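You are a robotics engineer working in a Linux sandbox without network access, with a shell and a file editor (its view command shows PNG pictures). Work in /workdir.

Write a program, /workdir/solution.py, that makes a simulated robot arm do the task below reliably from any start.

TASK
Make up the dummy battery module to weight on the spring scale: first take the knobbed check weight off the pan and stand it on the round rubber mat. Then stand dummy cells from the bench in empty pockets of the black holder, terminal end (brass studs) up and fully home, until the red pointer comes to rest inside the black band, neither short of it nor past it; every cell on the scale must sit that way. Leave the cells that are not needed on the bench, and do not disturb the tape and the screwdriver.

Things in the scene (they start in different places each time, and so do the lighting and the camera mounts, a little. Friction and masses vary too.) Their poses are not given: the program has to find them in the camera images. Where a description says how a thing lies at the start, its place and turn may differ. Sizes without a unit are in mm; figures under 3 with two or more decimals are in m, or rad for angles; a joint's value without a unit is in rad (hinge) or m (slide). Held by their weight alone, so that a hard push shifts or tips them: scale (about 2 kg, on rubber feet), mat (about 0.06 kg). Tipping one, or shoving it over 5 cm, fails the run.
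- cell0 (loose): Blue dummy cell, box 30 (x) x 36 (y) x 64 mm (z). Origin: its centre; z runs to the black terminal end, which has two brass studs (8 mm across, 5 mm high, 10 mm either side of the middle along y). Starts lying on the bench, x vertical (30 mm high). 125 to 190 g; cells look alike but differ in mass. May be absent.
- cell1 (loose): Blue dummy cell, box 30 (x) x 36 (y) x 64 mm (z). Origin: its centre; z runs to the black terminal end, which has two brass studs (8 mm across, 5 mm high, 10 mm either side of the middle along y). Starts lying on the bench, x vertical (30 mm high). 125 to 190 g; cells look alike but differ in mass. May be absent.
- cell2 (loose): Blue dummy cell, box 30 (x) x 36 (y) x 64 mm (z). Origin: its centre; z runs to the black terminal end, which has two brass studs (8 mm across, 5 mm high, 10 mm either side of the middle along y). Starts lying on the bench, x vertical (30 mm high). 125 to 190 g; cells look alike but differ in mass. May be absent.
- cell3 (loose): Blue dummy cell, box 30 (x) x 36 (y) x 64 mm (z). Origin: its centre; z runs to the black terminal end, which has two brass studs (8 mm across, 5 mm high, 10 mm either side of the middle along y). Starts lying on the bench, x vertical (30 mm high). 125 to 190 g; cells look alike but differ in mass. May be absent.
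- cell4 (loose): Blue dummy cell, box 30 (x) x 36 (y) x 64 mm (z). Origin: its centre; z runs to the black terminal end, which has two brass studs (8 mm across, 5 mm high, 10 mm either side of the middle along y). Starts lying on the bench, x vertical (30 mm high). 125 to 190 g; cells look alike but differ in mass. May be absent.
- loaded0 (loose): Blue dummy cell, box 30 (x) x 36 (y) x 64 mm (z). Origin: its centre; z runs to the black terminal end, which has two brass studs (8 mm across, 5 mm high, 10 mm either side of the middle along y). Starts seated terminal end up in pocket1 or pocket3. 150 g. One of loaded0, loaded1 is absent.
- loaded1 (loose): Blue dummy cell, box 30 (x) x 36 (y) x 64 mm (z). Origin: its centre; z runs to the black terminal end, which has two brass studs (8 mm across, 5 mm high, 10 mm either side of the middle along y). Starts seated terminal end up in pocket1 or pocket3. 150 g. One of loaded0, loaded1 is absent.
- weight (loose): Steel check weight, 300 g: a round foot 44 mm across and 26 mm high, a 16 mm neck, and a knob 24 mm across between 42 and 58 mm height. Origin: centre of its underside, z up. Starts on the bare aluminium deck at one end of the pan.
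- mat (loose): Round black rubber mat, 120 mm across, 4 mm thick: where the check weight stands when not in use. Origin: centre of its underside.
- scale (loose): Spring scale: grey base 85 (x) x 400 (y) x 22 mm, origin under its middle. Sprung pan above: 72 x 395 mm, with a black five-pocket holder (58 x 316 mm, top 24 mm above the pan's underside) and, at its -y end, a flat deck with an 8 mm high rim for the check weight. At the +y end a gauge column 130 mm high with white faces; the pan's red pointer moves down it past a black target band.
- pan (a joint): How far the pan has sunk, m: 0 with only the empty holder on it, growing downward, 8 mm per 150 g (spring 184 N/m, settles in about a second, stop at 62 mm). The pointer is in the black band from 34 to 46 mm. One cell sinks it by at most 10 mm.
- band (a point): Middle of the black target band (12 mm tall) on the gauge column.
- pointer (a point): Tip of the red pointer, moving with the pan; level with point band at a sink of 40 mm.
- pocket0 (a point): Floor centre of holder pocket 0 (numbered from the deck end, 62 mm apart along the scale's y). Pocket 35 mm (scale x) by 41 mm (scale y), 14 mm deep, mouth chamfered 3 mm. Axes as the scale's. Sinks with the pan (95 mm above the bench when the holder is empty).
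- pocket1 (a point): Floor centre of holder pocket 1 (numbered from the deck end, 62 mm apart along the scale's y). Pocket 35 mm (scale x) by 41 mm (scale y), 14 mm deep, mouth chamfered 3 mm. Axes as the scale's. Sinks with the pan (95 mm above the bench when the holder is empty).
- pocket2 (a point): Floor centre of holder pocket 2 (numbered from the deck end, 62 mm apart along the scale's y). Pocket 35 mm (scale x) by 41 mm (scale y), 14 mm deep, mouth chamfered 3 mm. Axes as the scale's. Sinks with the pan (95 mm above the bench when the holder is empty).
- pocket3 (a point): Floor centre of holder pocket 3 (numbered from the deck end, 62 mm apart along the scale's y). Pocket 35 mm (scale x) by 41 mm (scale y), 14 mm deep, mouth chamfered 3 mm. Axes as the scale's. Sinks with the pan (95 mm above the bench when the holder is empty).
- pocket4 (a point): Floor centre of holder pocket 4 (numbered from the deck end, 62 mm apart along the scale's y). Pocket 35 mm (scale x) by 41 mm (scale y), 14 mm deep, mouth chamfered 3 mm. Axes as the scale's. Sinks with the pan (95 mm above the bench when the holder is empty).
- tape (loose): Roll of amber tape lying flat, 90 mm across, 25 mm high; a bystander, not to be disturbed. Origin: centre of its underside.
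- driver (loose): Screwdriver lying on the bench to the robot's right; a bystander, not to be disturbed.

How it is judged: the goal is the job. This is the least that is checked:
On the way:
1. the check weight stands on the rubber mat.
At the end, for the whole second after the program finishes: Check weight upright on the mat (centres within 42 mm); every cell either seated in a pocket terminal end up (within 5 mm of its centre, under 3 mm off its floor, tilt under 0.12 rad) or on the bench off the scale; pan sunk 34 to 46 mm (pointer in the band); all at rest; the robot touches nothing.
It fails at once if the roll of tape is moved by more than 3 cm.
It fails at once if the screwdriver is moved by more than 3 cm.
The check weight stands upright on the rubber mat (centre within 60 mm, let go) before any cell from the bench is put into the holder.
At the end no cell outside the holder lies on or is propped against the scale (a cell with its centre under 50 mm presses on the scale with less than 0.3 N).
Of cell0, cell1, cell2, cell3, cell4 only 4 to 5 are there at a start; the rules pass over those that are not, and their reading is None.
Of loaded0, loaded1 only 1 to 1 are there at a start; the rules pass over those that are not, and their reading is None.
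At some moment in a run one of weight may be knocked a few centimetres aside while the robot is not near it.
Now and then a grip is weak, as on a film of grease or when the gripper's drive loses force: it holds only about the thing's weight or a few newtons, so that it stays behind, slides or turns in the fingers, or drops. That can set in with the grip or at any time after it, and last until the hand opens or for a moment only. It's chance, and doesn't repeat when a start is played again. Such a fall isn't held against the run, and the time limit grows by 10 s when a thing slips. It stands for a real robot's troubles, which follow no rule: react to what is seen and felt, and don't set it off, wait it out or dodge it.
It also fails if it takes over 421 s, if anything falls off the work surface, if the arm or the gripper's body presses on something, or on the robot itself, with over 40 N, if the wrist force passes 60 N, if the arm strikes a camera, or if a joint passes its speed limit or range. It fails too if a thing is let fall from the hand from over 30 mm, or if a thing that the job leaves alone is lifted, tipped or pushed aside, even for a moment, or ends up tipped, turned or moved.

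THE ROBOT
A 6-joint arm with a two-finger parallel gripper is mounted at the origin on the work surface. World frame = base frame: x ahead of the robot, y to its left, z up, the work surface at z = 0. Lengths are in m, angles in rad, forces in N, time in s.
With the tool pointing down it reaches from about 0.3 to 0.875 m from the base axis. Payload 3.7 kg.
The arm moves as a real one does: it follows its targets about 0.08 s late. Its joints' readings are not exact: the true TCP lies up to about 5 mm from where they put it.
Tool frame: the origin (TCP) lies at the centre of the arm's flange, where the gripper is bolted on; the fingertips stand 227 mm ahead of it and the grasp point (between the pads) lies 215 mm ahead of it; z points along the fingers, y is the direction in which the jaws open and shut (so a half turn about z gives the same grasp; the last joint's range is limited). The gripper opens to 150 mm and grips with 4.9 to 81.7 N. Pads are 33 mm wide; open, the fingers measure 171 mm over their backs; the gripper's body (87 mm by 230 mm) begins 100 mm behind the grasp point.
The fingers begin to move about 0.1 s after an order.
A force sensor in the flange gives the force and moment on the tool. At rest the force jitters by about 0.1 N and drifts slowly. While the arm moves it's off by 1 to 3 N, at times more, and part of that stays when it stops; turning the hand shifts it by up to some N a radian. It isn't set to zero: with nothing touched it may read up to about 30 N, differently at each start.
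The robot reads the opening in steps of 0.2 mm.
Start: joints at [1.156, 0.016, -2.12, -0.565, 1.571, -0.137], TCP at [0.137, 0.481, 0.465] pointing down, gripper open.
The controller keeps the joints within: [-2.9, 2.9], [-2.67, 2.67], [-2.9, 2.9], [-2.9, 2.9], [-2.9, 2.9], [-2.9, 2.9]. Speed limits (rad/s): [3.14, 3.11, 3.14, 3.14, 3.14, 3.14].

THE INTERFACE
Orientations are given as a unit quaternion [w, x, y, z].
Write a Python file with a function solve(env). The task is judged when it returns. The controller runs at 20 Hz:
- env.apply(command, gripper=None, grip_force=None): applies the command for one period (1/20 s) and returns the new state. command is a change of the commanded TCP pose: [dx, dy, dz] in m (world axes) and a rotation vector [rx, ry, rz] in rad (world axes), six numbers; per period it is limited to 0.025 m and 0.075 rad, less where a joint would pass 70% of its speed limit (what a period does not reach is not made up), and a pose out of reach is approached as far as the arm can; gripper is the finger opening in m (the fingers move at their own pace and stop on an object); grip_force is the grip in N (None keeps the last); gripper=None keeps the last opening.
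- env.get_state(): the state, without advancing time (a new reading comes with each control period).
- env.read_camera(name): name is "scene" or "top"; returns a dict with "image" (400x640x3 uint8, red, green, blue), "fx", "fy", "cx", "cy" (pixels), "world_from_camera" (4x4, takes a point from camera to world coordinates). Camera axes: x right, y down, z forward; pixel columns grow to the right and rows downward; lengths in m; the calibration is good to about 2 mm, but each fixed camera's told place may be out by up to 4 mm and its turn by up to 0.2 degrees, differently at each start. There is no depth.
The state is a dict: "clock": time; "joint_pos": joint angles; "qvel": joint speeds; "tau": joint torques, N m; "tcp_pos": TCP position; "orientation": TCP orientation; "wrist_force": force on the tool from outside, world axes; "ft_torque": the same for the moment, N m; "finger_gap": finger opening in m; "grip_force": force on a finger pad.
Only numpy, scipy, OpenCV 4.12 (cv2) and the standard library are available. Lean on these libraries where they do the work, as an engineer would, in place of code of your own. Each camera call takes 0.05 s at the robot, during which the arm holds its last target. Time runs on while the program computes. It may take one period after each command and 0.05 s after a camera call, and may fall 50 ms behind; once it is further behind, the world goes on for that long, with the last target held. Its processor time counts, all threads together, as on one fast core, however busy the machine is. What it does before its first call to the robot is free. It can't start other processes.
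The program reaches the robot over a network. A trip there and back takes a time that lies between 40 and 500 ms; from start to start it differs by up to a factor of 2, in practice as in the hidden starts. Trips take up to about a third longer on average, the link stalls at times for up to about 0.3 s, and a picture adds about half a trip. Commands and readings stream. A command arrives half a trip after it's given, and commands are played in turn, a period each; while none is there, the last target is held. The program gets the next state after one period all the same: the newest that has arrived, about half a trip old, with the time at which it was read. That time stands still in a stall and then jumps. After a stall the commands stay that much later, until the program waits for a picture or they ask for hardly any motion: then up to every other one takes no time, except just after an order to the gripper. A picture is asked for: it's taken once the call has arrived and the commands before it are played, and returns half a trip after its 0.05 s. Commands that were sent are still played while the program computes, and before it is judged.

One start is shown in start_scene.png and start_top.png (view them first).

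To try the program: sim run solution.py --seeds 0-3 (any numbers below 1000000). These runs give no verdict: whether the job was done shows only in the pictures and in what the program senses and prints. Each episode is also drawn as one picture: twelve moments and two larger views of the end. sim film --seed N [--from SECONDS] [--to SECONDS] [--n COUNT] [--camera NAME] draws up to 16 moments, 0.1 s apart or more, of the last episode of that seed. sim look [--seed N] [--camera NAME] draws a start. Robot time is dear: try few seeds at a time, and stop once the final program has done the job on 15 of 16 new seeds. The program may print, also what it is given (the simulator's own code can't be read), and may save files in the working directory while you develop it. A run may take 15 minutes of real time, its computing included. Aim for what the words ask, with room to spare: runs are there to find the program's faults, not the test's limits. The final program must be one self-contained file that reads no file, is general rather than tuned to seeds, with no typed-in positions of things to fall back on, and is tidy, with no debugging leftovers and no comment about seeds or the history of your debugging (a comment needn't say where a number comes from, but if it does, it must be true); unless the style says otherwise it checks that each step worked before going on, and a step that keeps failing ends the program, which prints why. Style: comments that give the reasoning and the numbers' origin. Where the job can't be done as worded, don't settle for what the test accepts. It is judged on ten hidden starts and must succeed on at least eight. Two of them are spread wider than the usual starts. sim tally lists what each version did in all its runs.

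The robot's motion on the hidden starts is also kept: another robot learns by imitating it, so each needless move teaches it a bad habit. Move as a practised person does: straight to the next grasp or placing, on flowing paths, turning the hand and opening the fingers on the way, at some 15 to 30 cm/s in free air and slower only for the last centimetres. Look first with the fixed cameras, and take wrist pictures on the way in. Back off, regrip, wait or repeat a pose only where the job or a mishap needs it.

View /workdir/start_scene.png

View /workdir/start_top.png

```bash
cd /workdir; ls -la; sim --help; sim run --help; sim look --help; sim film --help; python3 -V; nproc
```

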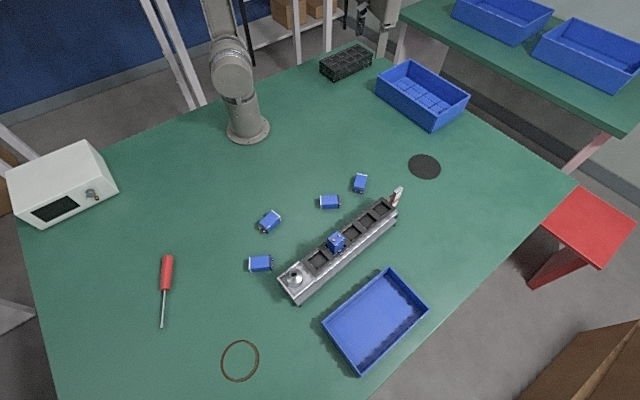

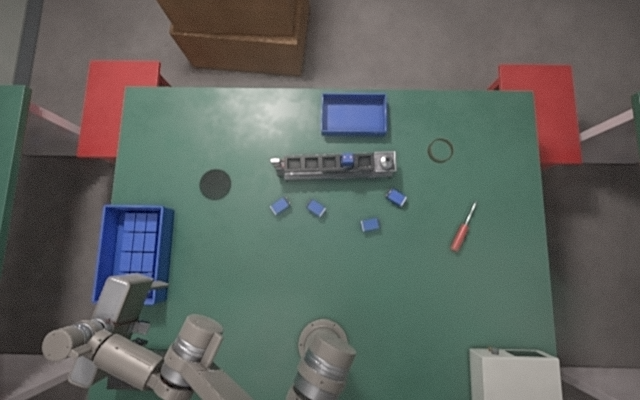

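```text
total 732
drwxr-xr-x  3 agent agent   4096 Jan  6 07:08 .
drwxr-xr-x 23 root  root    4096 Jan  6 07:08 ..
drwxr-xr-x  2 agent agent   4096 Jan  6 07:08 pics
-rw-r--r--  1 agent agent 386486 Jan  1  1970 start_scene.png
-rw-r--r--  1 agent agent 347000 Jan  1  1970 start_top.png
usage: sim [-h] {run,look,film,tally} ...

positional arguments:
  {run,look,film,tally}

options:
  -h, --help            show this help message and exit
usage: sim run [-h] [--seeds SEEDS] [--film] program

positional arguments:
  program

options:
  -h, --help     show this help message and exit
  --seeds SEEDS
  --film
usage: sim look [-h] [--seed SEED] [--camera CAMERA]

options:
  -h, --help       show this help message and exit
  --seed SEED
  --camera CAMERA
usage: sim film [-h] [--seed SEED] [--from START] [--to STOP] [--n N]
                [--camera CAMERA]

options:
  -h, --help       show this help message and exit
  --seed SEED
  --from START
  --to STOP
  --n N
  --camera CAMERA
Python 3.13.15
4
```

```bash
cd /workdir; mkdir -p data; cat > grab.py <<'E'
import numpy as np, time, pickle, os
def solve(env):
    s=env.get_state(); print(s)
    out={'s':s,'top':[],'scene':[]}
    for i in range(3):
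        for n in('top','scene'):
            c=env.read_camera(n); out[n].append(c); print(n,env.get_state()['clock'])
    for n in('top','scene'):
        print({k:v for k,v in out[n][0].items() if k!='image'})
    for i in range(10):
        s=env.apply([0]*6); print(s['clock'],s['wrist_force'],s['tcp_pos'])
    k=len(os.listdir('data'))
    pickle.dump(out,open(f'data/g{k}.pkl','wb'))
E
time sim run grab.py --seeds 0-0; ls pics data; time sim look --seed 1; ls pics; python3 -c "import matplotlib"; pip list 2>/dev/null
```

```text
seed 0: ran (4.53 s)
  peaks (forces smoothed over 0.04 s; joint_speed as a share of its limit): {'wrist_N': 0.04, 'joint_speed': 0.0}
  printed:
    {'clock': 0.0, 'joint_pos': array([ 1.15619873,  0.0161807 , -2.12046678, -0.56427537,  1.57080277,
           -0.13680362]), 'qvel': array([ 0.0009022 , -0.00298671, -0.00221912, -0.00164471, -0.0016538 ,
           -0.00018516]), 'tau': array([ 2.30403976e-02, -2.09792230e+01,  1.67997112e+01, -4.79841086e+00,
           -1.31771667e-02,  1.11759697e-02]), 'tcp_pos': array([0.13701569, 0.48065399, 0.46477117]), 'orientation': array([ 3.81610633e-04,  7.98196117e-01,  6.02397160e-01, -6.89314332e-04]), 'wrist_force': array([ 2.50162114,  4.16335793, -6.93249471]), 'ft_torque': array([ 0.10569959, -0.14189113, -0.04561769]), 'grip_force': 0.0, 'finger_gap': 0.149919}
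    top 0.2667
    scene 0.7583
    top 1.1583
    scene 1.6083
    top 1.9833
    scene 2.45
    {'fx': 331.17438239535386, 'fy': 331.17438239535386, 'cx': 321.6438769962155, 'cy': 199.91998535943839, 'world_from_camera': array([[-0.00588525, -0.98575554,  0.16808145,  0.32182277],
           [-0.99998081,  0.00547661, -0.00289467, -0.01475786],
           [ 0.00193292, -0.16809526, -0.98576886,  1.21235765],
           [ 0.        ,  0.        ,  0.        ,  1.        ]])}
    {'fx': 290.0795988195224, 'fy': 290.0795988195224, 'cx': 322.7712524689277, 'cy': 200.24344608793467, 'world_from_camera': array([[ 0.61555653,  0.67129041, -0.41286723,  0.86626456],
           [ 0.78809101, -0.52322898,  0.32425915, -0.28966804],
           [ 0.00164796, -0.52497679, -0.85111495,  0.83009579],
           [ 0.        ,  0.        ,  0.        ,  1.        ]])}
    2.5167 [ 2.70330548  4.14143737 -6.98661325] [0.13700048 0.48061957 0.46486309]
    2.575 [ 2.73518412  4.06774108 -7.04288676] [0.13700051 0.48062009 0.46486474]
    2.625 [ 2.75756721  3.90535258 -7.0397173 ] [0.1369993  0.48061952 0.46486419]
    2.6667 [ 2.6038931   4.12422333 -7.01287102] [0.13700095 0.48061924 0.46486313]
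    2.675 [ 2.65938606  4.20993061 -7.07834922] [0.13699936 0.48062014 0.46486325]
    2.725 [ 2.55339017  4.12567398 -7.27620557] [0.13699961 0.48062057 0.46486426]
    2.8 [ 2.82587382  4.10553987 -7.01324181] [0.13700054 0.48062036 0.46486453]
    2.85 [ 2.48314152  4.04416603 -7.07841567] [0.13699917 0.48061967 0.4648649 ]
    2.9167 [ 2.6742743   4.24783685 -7.07249472] [0.13700021 0.48061994 0.46486257]
    2.9667 [ 2.56953856  4.19373841 -6.7726707 ] [0.13700151 0.48061946 0.46486478]
seed 0 drawn, picture: /workdir/pics/film_1_0.png
1 run
data:
g0.pkl

pics:
film_1_0.png
picture: /workdir/pics/look_1.png
film_1_0.png
look_1.png

real	0m4.548s
user	0m0.017s
sys	0m0.008s

real	0m1.085s
user	0m0.023s
sys	0m0.004s
Traceback (most recent call last):
  File "<string>", line 1, in <module>
    import matplotlib
ModuleNotFoundError: No module named 'matplotlib'
```

View /workdir/pics/look_1.png

View /workdir/pics/film_1_0.png

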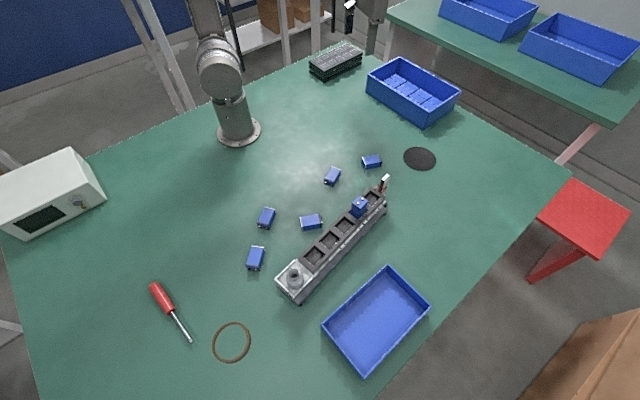

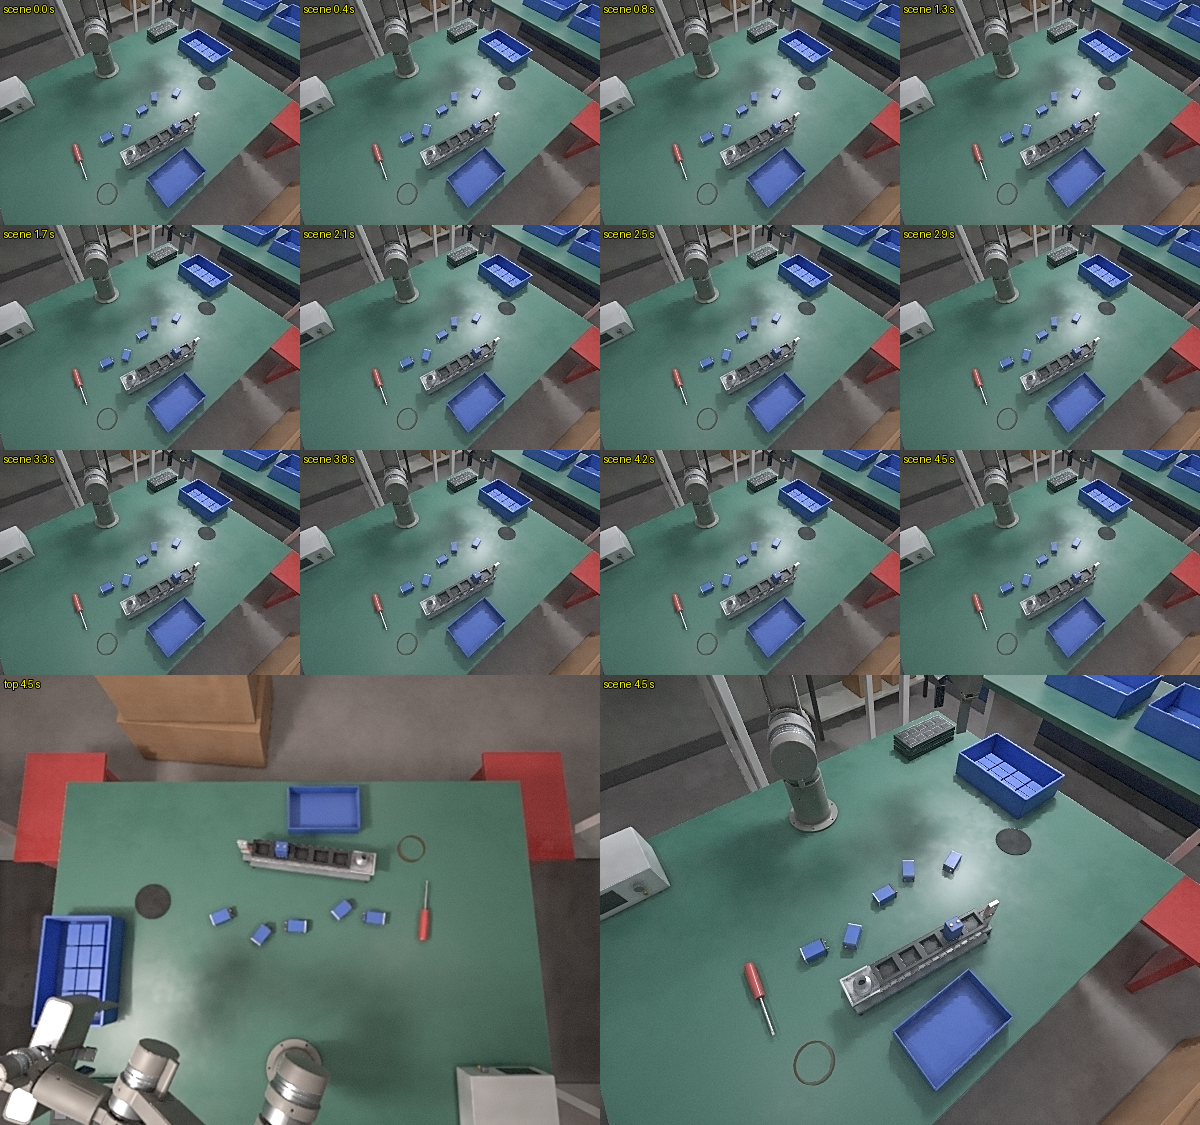

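```bash
cd /workdir; cat > z.py <<'E'
import pickle,cv2,numpy as np
d=pickle.load(open('data/g0.pkl','rb'))
a=np.mean([c['image'] for c in d['top']],0).astype(np.uint8)[110:260,130:470,::-1]
a=d['top'][0]['image'][110:250,220:430,::-1]
b=d['scene'][0]['image'][130:310,210:450,::-1]
cv2.imwrite('pics/a.png',cv2.resize(a,None,fx=7,fy=7,interpolation=cv2.INTER_CUBIC))
cv2.imwrite('pics/b.png',cv2.resize(b,None,fx=6,fy=6,interpolation=cv2.INTER_CUBIC))
print(np.std(d['top'][0]['image'].astype(float)-d['top'][1]['image']))
E
python3 z.py; for s in 2 3 4 5 6 7 8 9 10; do sim look --seed $s --camera top; done; ls pics
```

View /workdir/pics/a.png

View /workdir/pics/b.png

```text
3.530247551249799
picture: /workdir/pics/look_2.png
picture: /workdir/pics/look_3.png
picture: /workdir/pics/look_4.png
picture: /workdir/pics/look_5.png
picture: /workdir/pics/look_6.png
picture: /workdir/pics/look_7.png
picture: /workdir/pics/look_8.png
picture: /workdir/pics/look_9.png
picture: /workdir/pics/look_10.png
a.png
b.png
film_1_0.png
look_1.png
look_10.png
look_2.png
look_3.png
look_4.png
look_5.png
look_6.png
look_7.png
look_8.png
look_9.png
```

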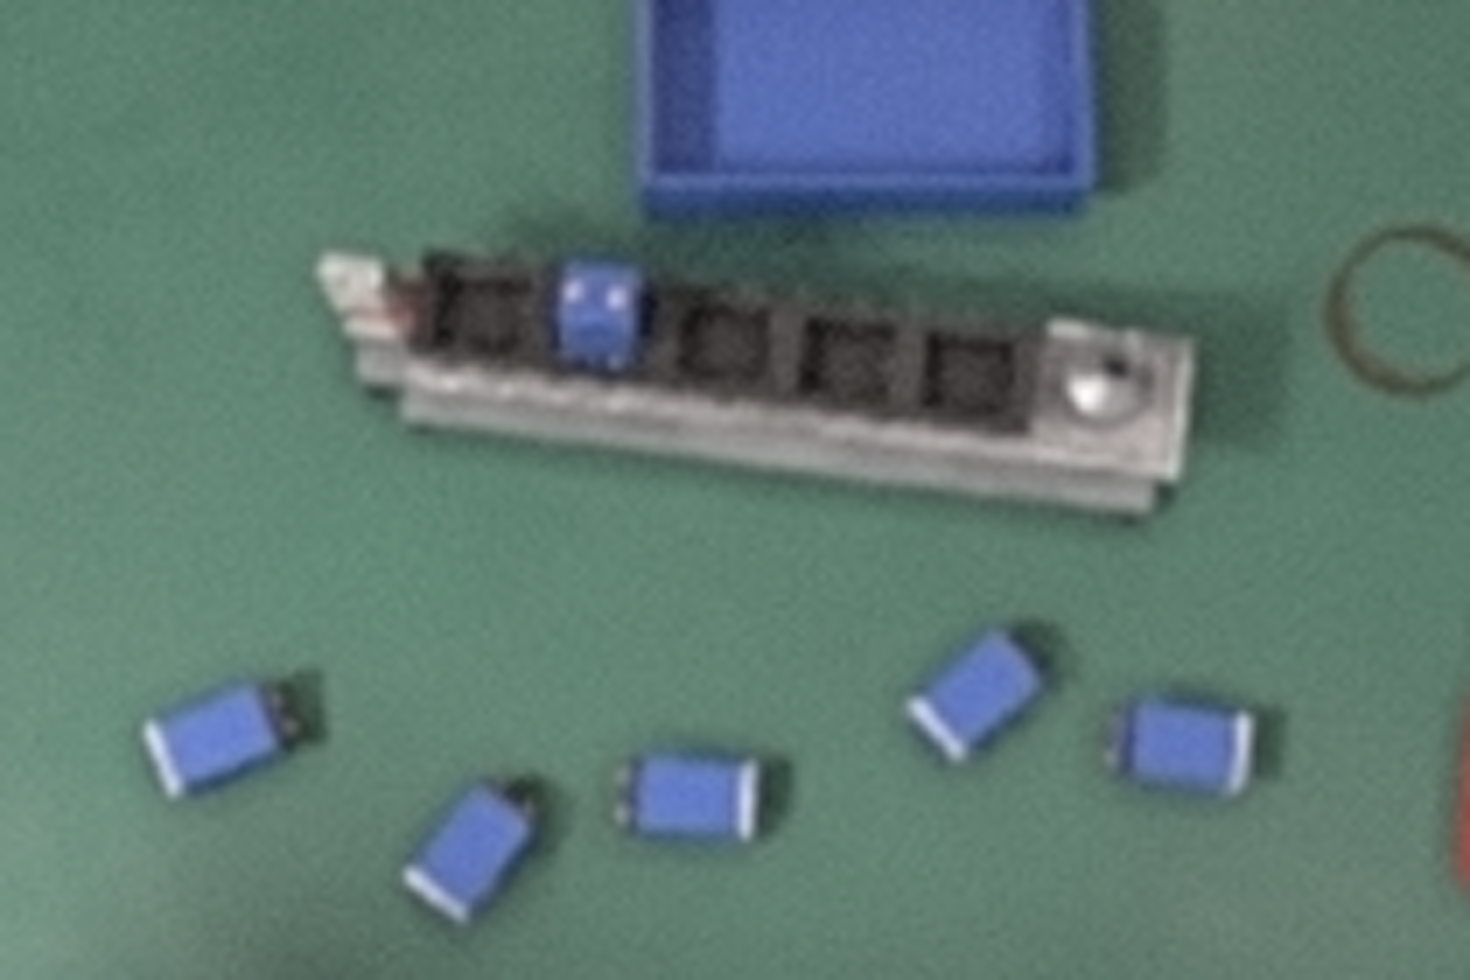

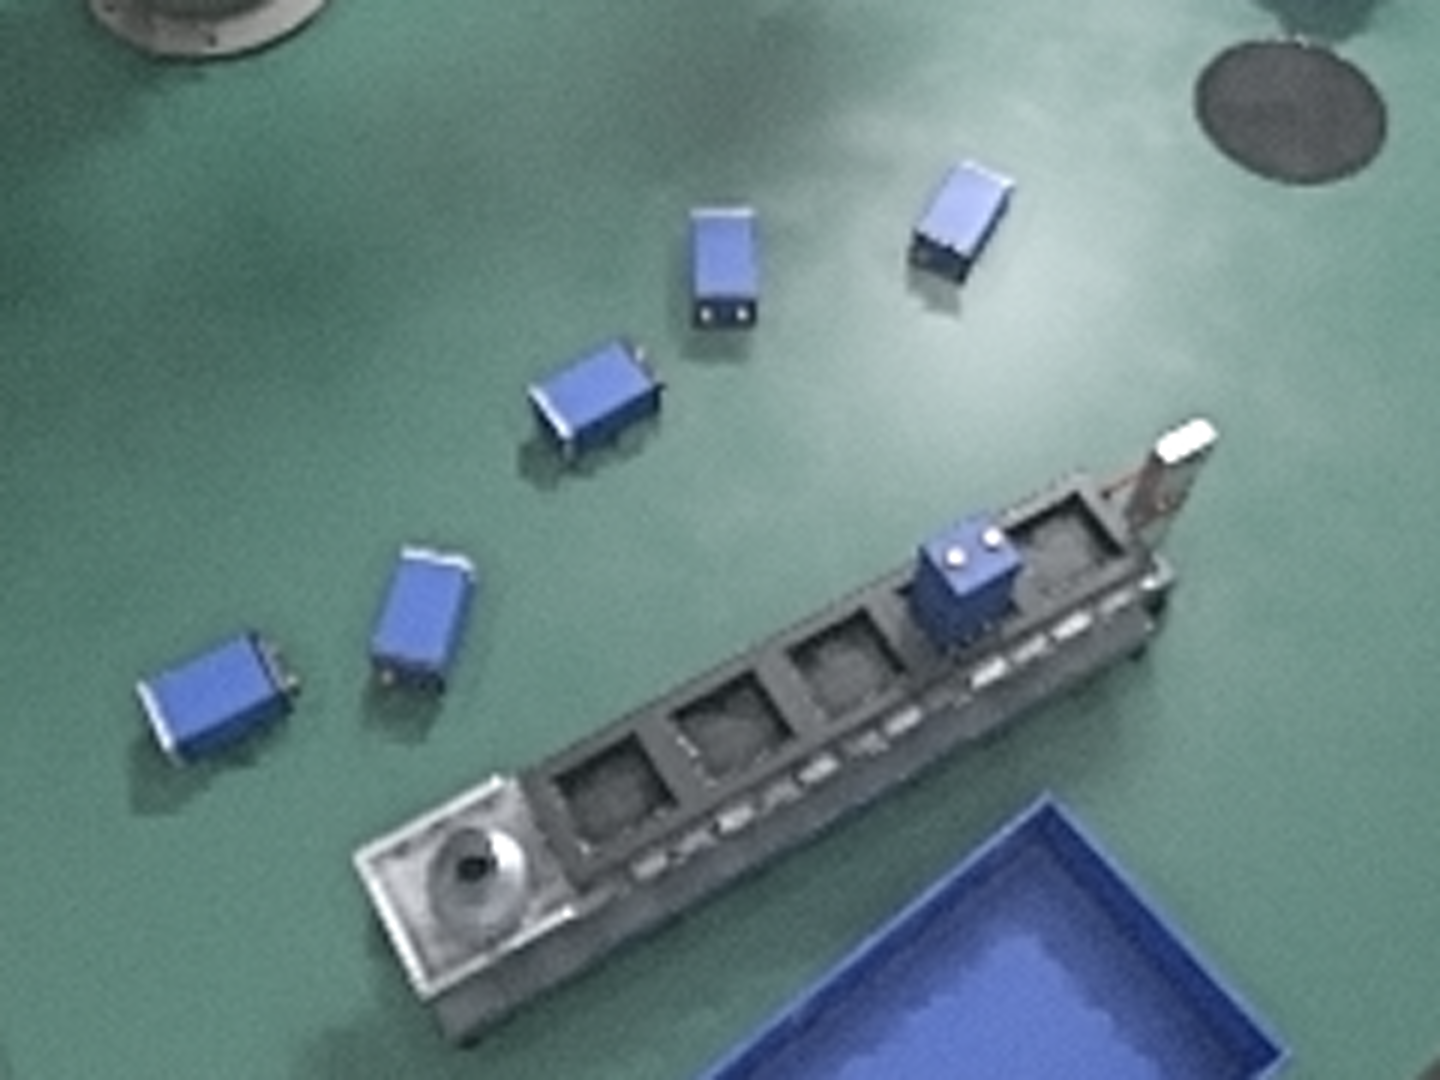

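```bash
cd /workdir; python3 -c "
import cv2,numpy as np
im=[cv2.imread(f'pics/look_{i}.png') for i in range(2,11)]
print(im[0].shape)
im=[cv2.resize(i[60:330,90:550],None,fx=1.4,fy=1.4,interpolation=cv2.INTER_CUBIC) for i in im]
cv2.imwrite('pics/a.png',np.vstack([np.hstack(im[i:i+3]) for i in (0,3,6)]))"
```

View /workdir/pics/a.png

```text
(400, 640, 3)
```

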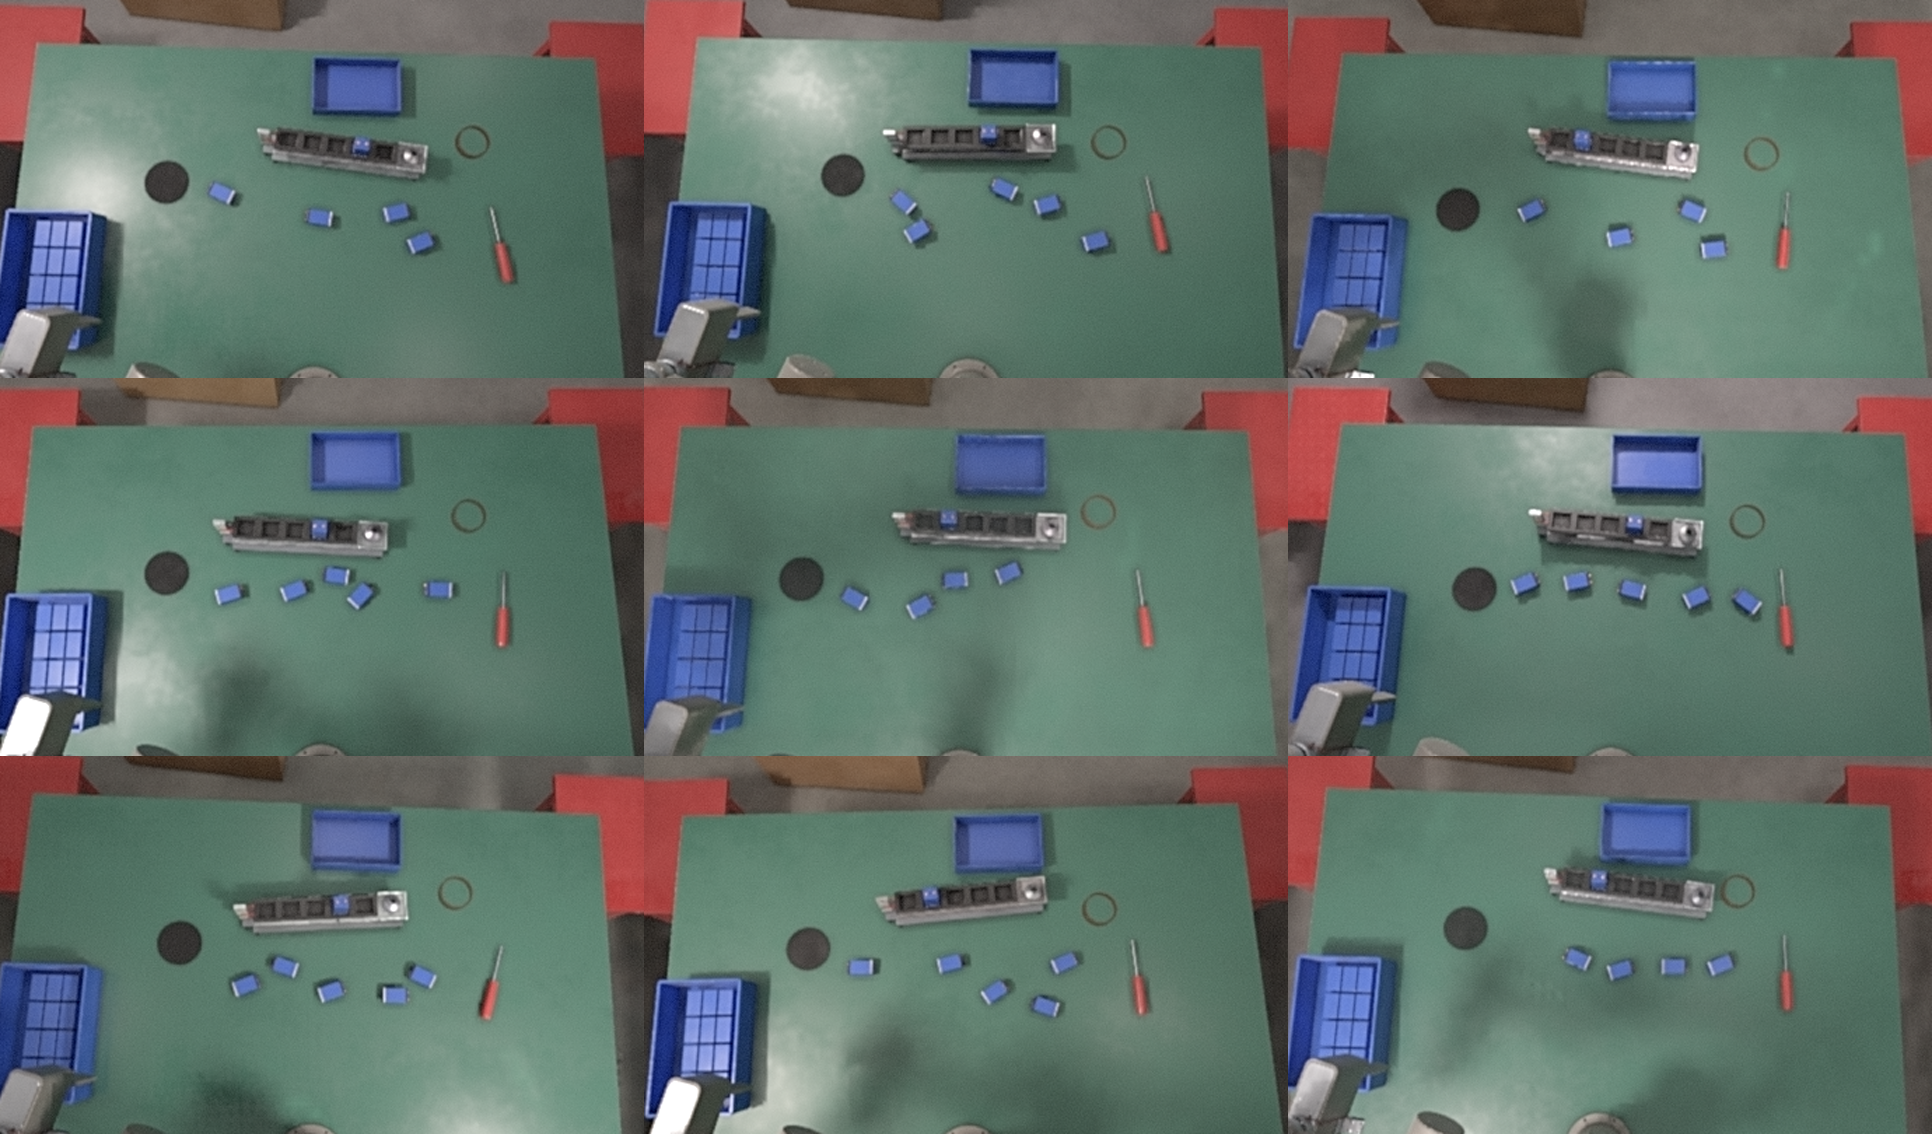

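```bash
cd /workdir; cat > explore.py <<'E'
import numpy as np, pickle
from scipy.spatial.transform import Rotation as R
def solve(env):
    s=env.get_state(); log=[]; pics=[]
    p=s['tcp_pos'].copy(); r=R.from_quat(s['orientation'],scalar_first=True)
    def go(g,yaw,tilt,grip=None):
        nonlocal p,r
        r1=R.from_euler('z',yaw)*R.from_euler('y',-tilt)*R.from_euler('x',np.pi)
        p1=np.array(g)-r1.apply([0,0,.215])
        dp=p1-p; dr=(r1*r.inv()).as_rotvec()
        n=int(max(np.linalg.norm(dp)/.010,np.linalg.norm(dr)/.035,10))
        u=np.linspace(0,1,n+1); u=u*u*(3-2*u)
        for d in np.diff(u):
            s=env.apply(np.r_[dp*d,dr*d],gripper=grip); log.append(s)
        for i in range(14): s=env.apply(np.zeros(6)); log.append(s)
        print(np.round(s['tcp_pos']-p1,4),np.round(s['joint_pos'],2),np.round(s['wrist_force'],2),s['finger_gap'])
        p,r=p1,r1
        pics.append((s,env.read_camera('top'),env.read_camera('scene')))
    go([.5,.1,.25],0,0,.06)
    go([.63,0,.22],0,.8,.036)
    go([.63,0,.20],0,1.05,.036)
    go([.70,-.18,.5],0.9,1.1,.06)
    go([.70,-.18,.5],-.6,1.1,.10)
    go([.45,-.1,.12],-1.57,.6,.06)
    go([.45,0,.2],0,0,.06)
    go([.45,.1,.12],1.57,.6,.06)
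    pickle.dump((log,pics),open('data/ex.pkl','wb'))
E
sim run explore.py --seeds 0-0; python3 -c "
import pickle,cv2,numpy as np
l,p=pickle.load(open('data/ex.pkl','rb'))
im=[np.hstack([a['image'],b['image']])[...,::-1] for s,a,b in p]
cv2.imwrite('pics/a.png',np.vstack(im[:4]));cv2.imwrite('pics/b.png',np.vstack(im[4:]))"
```

View /workdir/pics/a.png

View /workdir/pics/b.png

```text
seed 0: ran (29.07 s)
  peaks (forces smoothed over 0.04 s; joint_speed as a share of its limit): {'wrist_N': 2.17, 'joint_speed': 0.7}
  printed:
    [0.0001 0.0002 0.0007] [ 0.06  0.04 -2.1  -0.57  1.57  0.06] [ 5.9   0.32 -7.37] 0.060003
    [0.0022 0.0058 0.0065] [-0.14  0.7  -2.39 -2.27  1.67 -0.1 ] [ 5.17  0.55 -4.3 ] 0.035931
    [0.002  0.0061 0.0068] [-0.15  1.06 -2.33 -2.82  1.7  -0.08] [ 4.6   0.3  -3.42] 0.035931
    [0.0015 0.0054 0.0063] [-0.68  0.3  -1.4  -0.12  2.63 -1.58] [ 2.9   2.07 -3.04] 0.060003
    [0.0024 0.0061 0.0058] [-0.22  0.37 -1.93 -1.74  1.24  0.2 ] [ 3.65 -1.92 -2.9 ] 0.100005
    [0.0019 0.0057 0.0062] [-0.03  0.39 -2.51 -1.35  1.02  1.53] [ 2.13 -4.62 -4.22] 0.060003
    [0.0022 0.006  0.0056] [-0.14 -0.03 -2.3  -0.65  1.56 -0.14] [ 6.03  0.77 -7.58] 0.060003
    [0.0021 0.0059 0.0062] [-0.24  0.26 -2.47 -1.01  2.11 -1.85] [ 0.61  3.36 -4.53] 0.060003
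seed 0 drawn, picture: /workdir/pics/film_2_0.png
1 run
```

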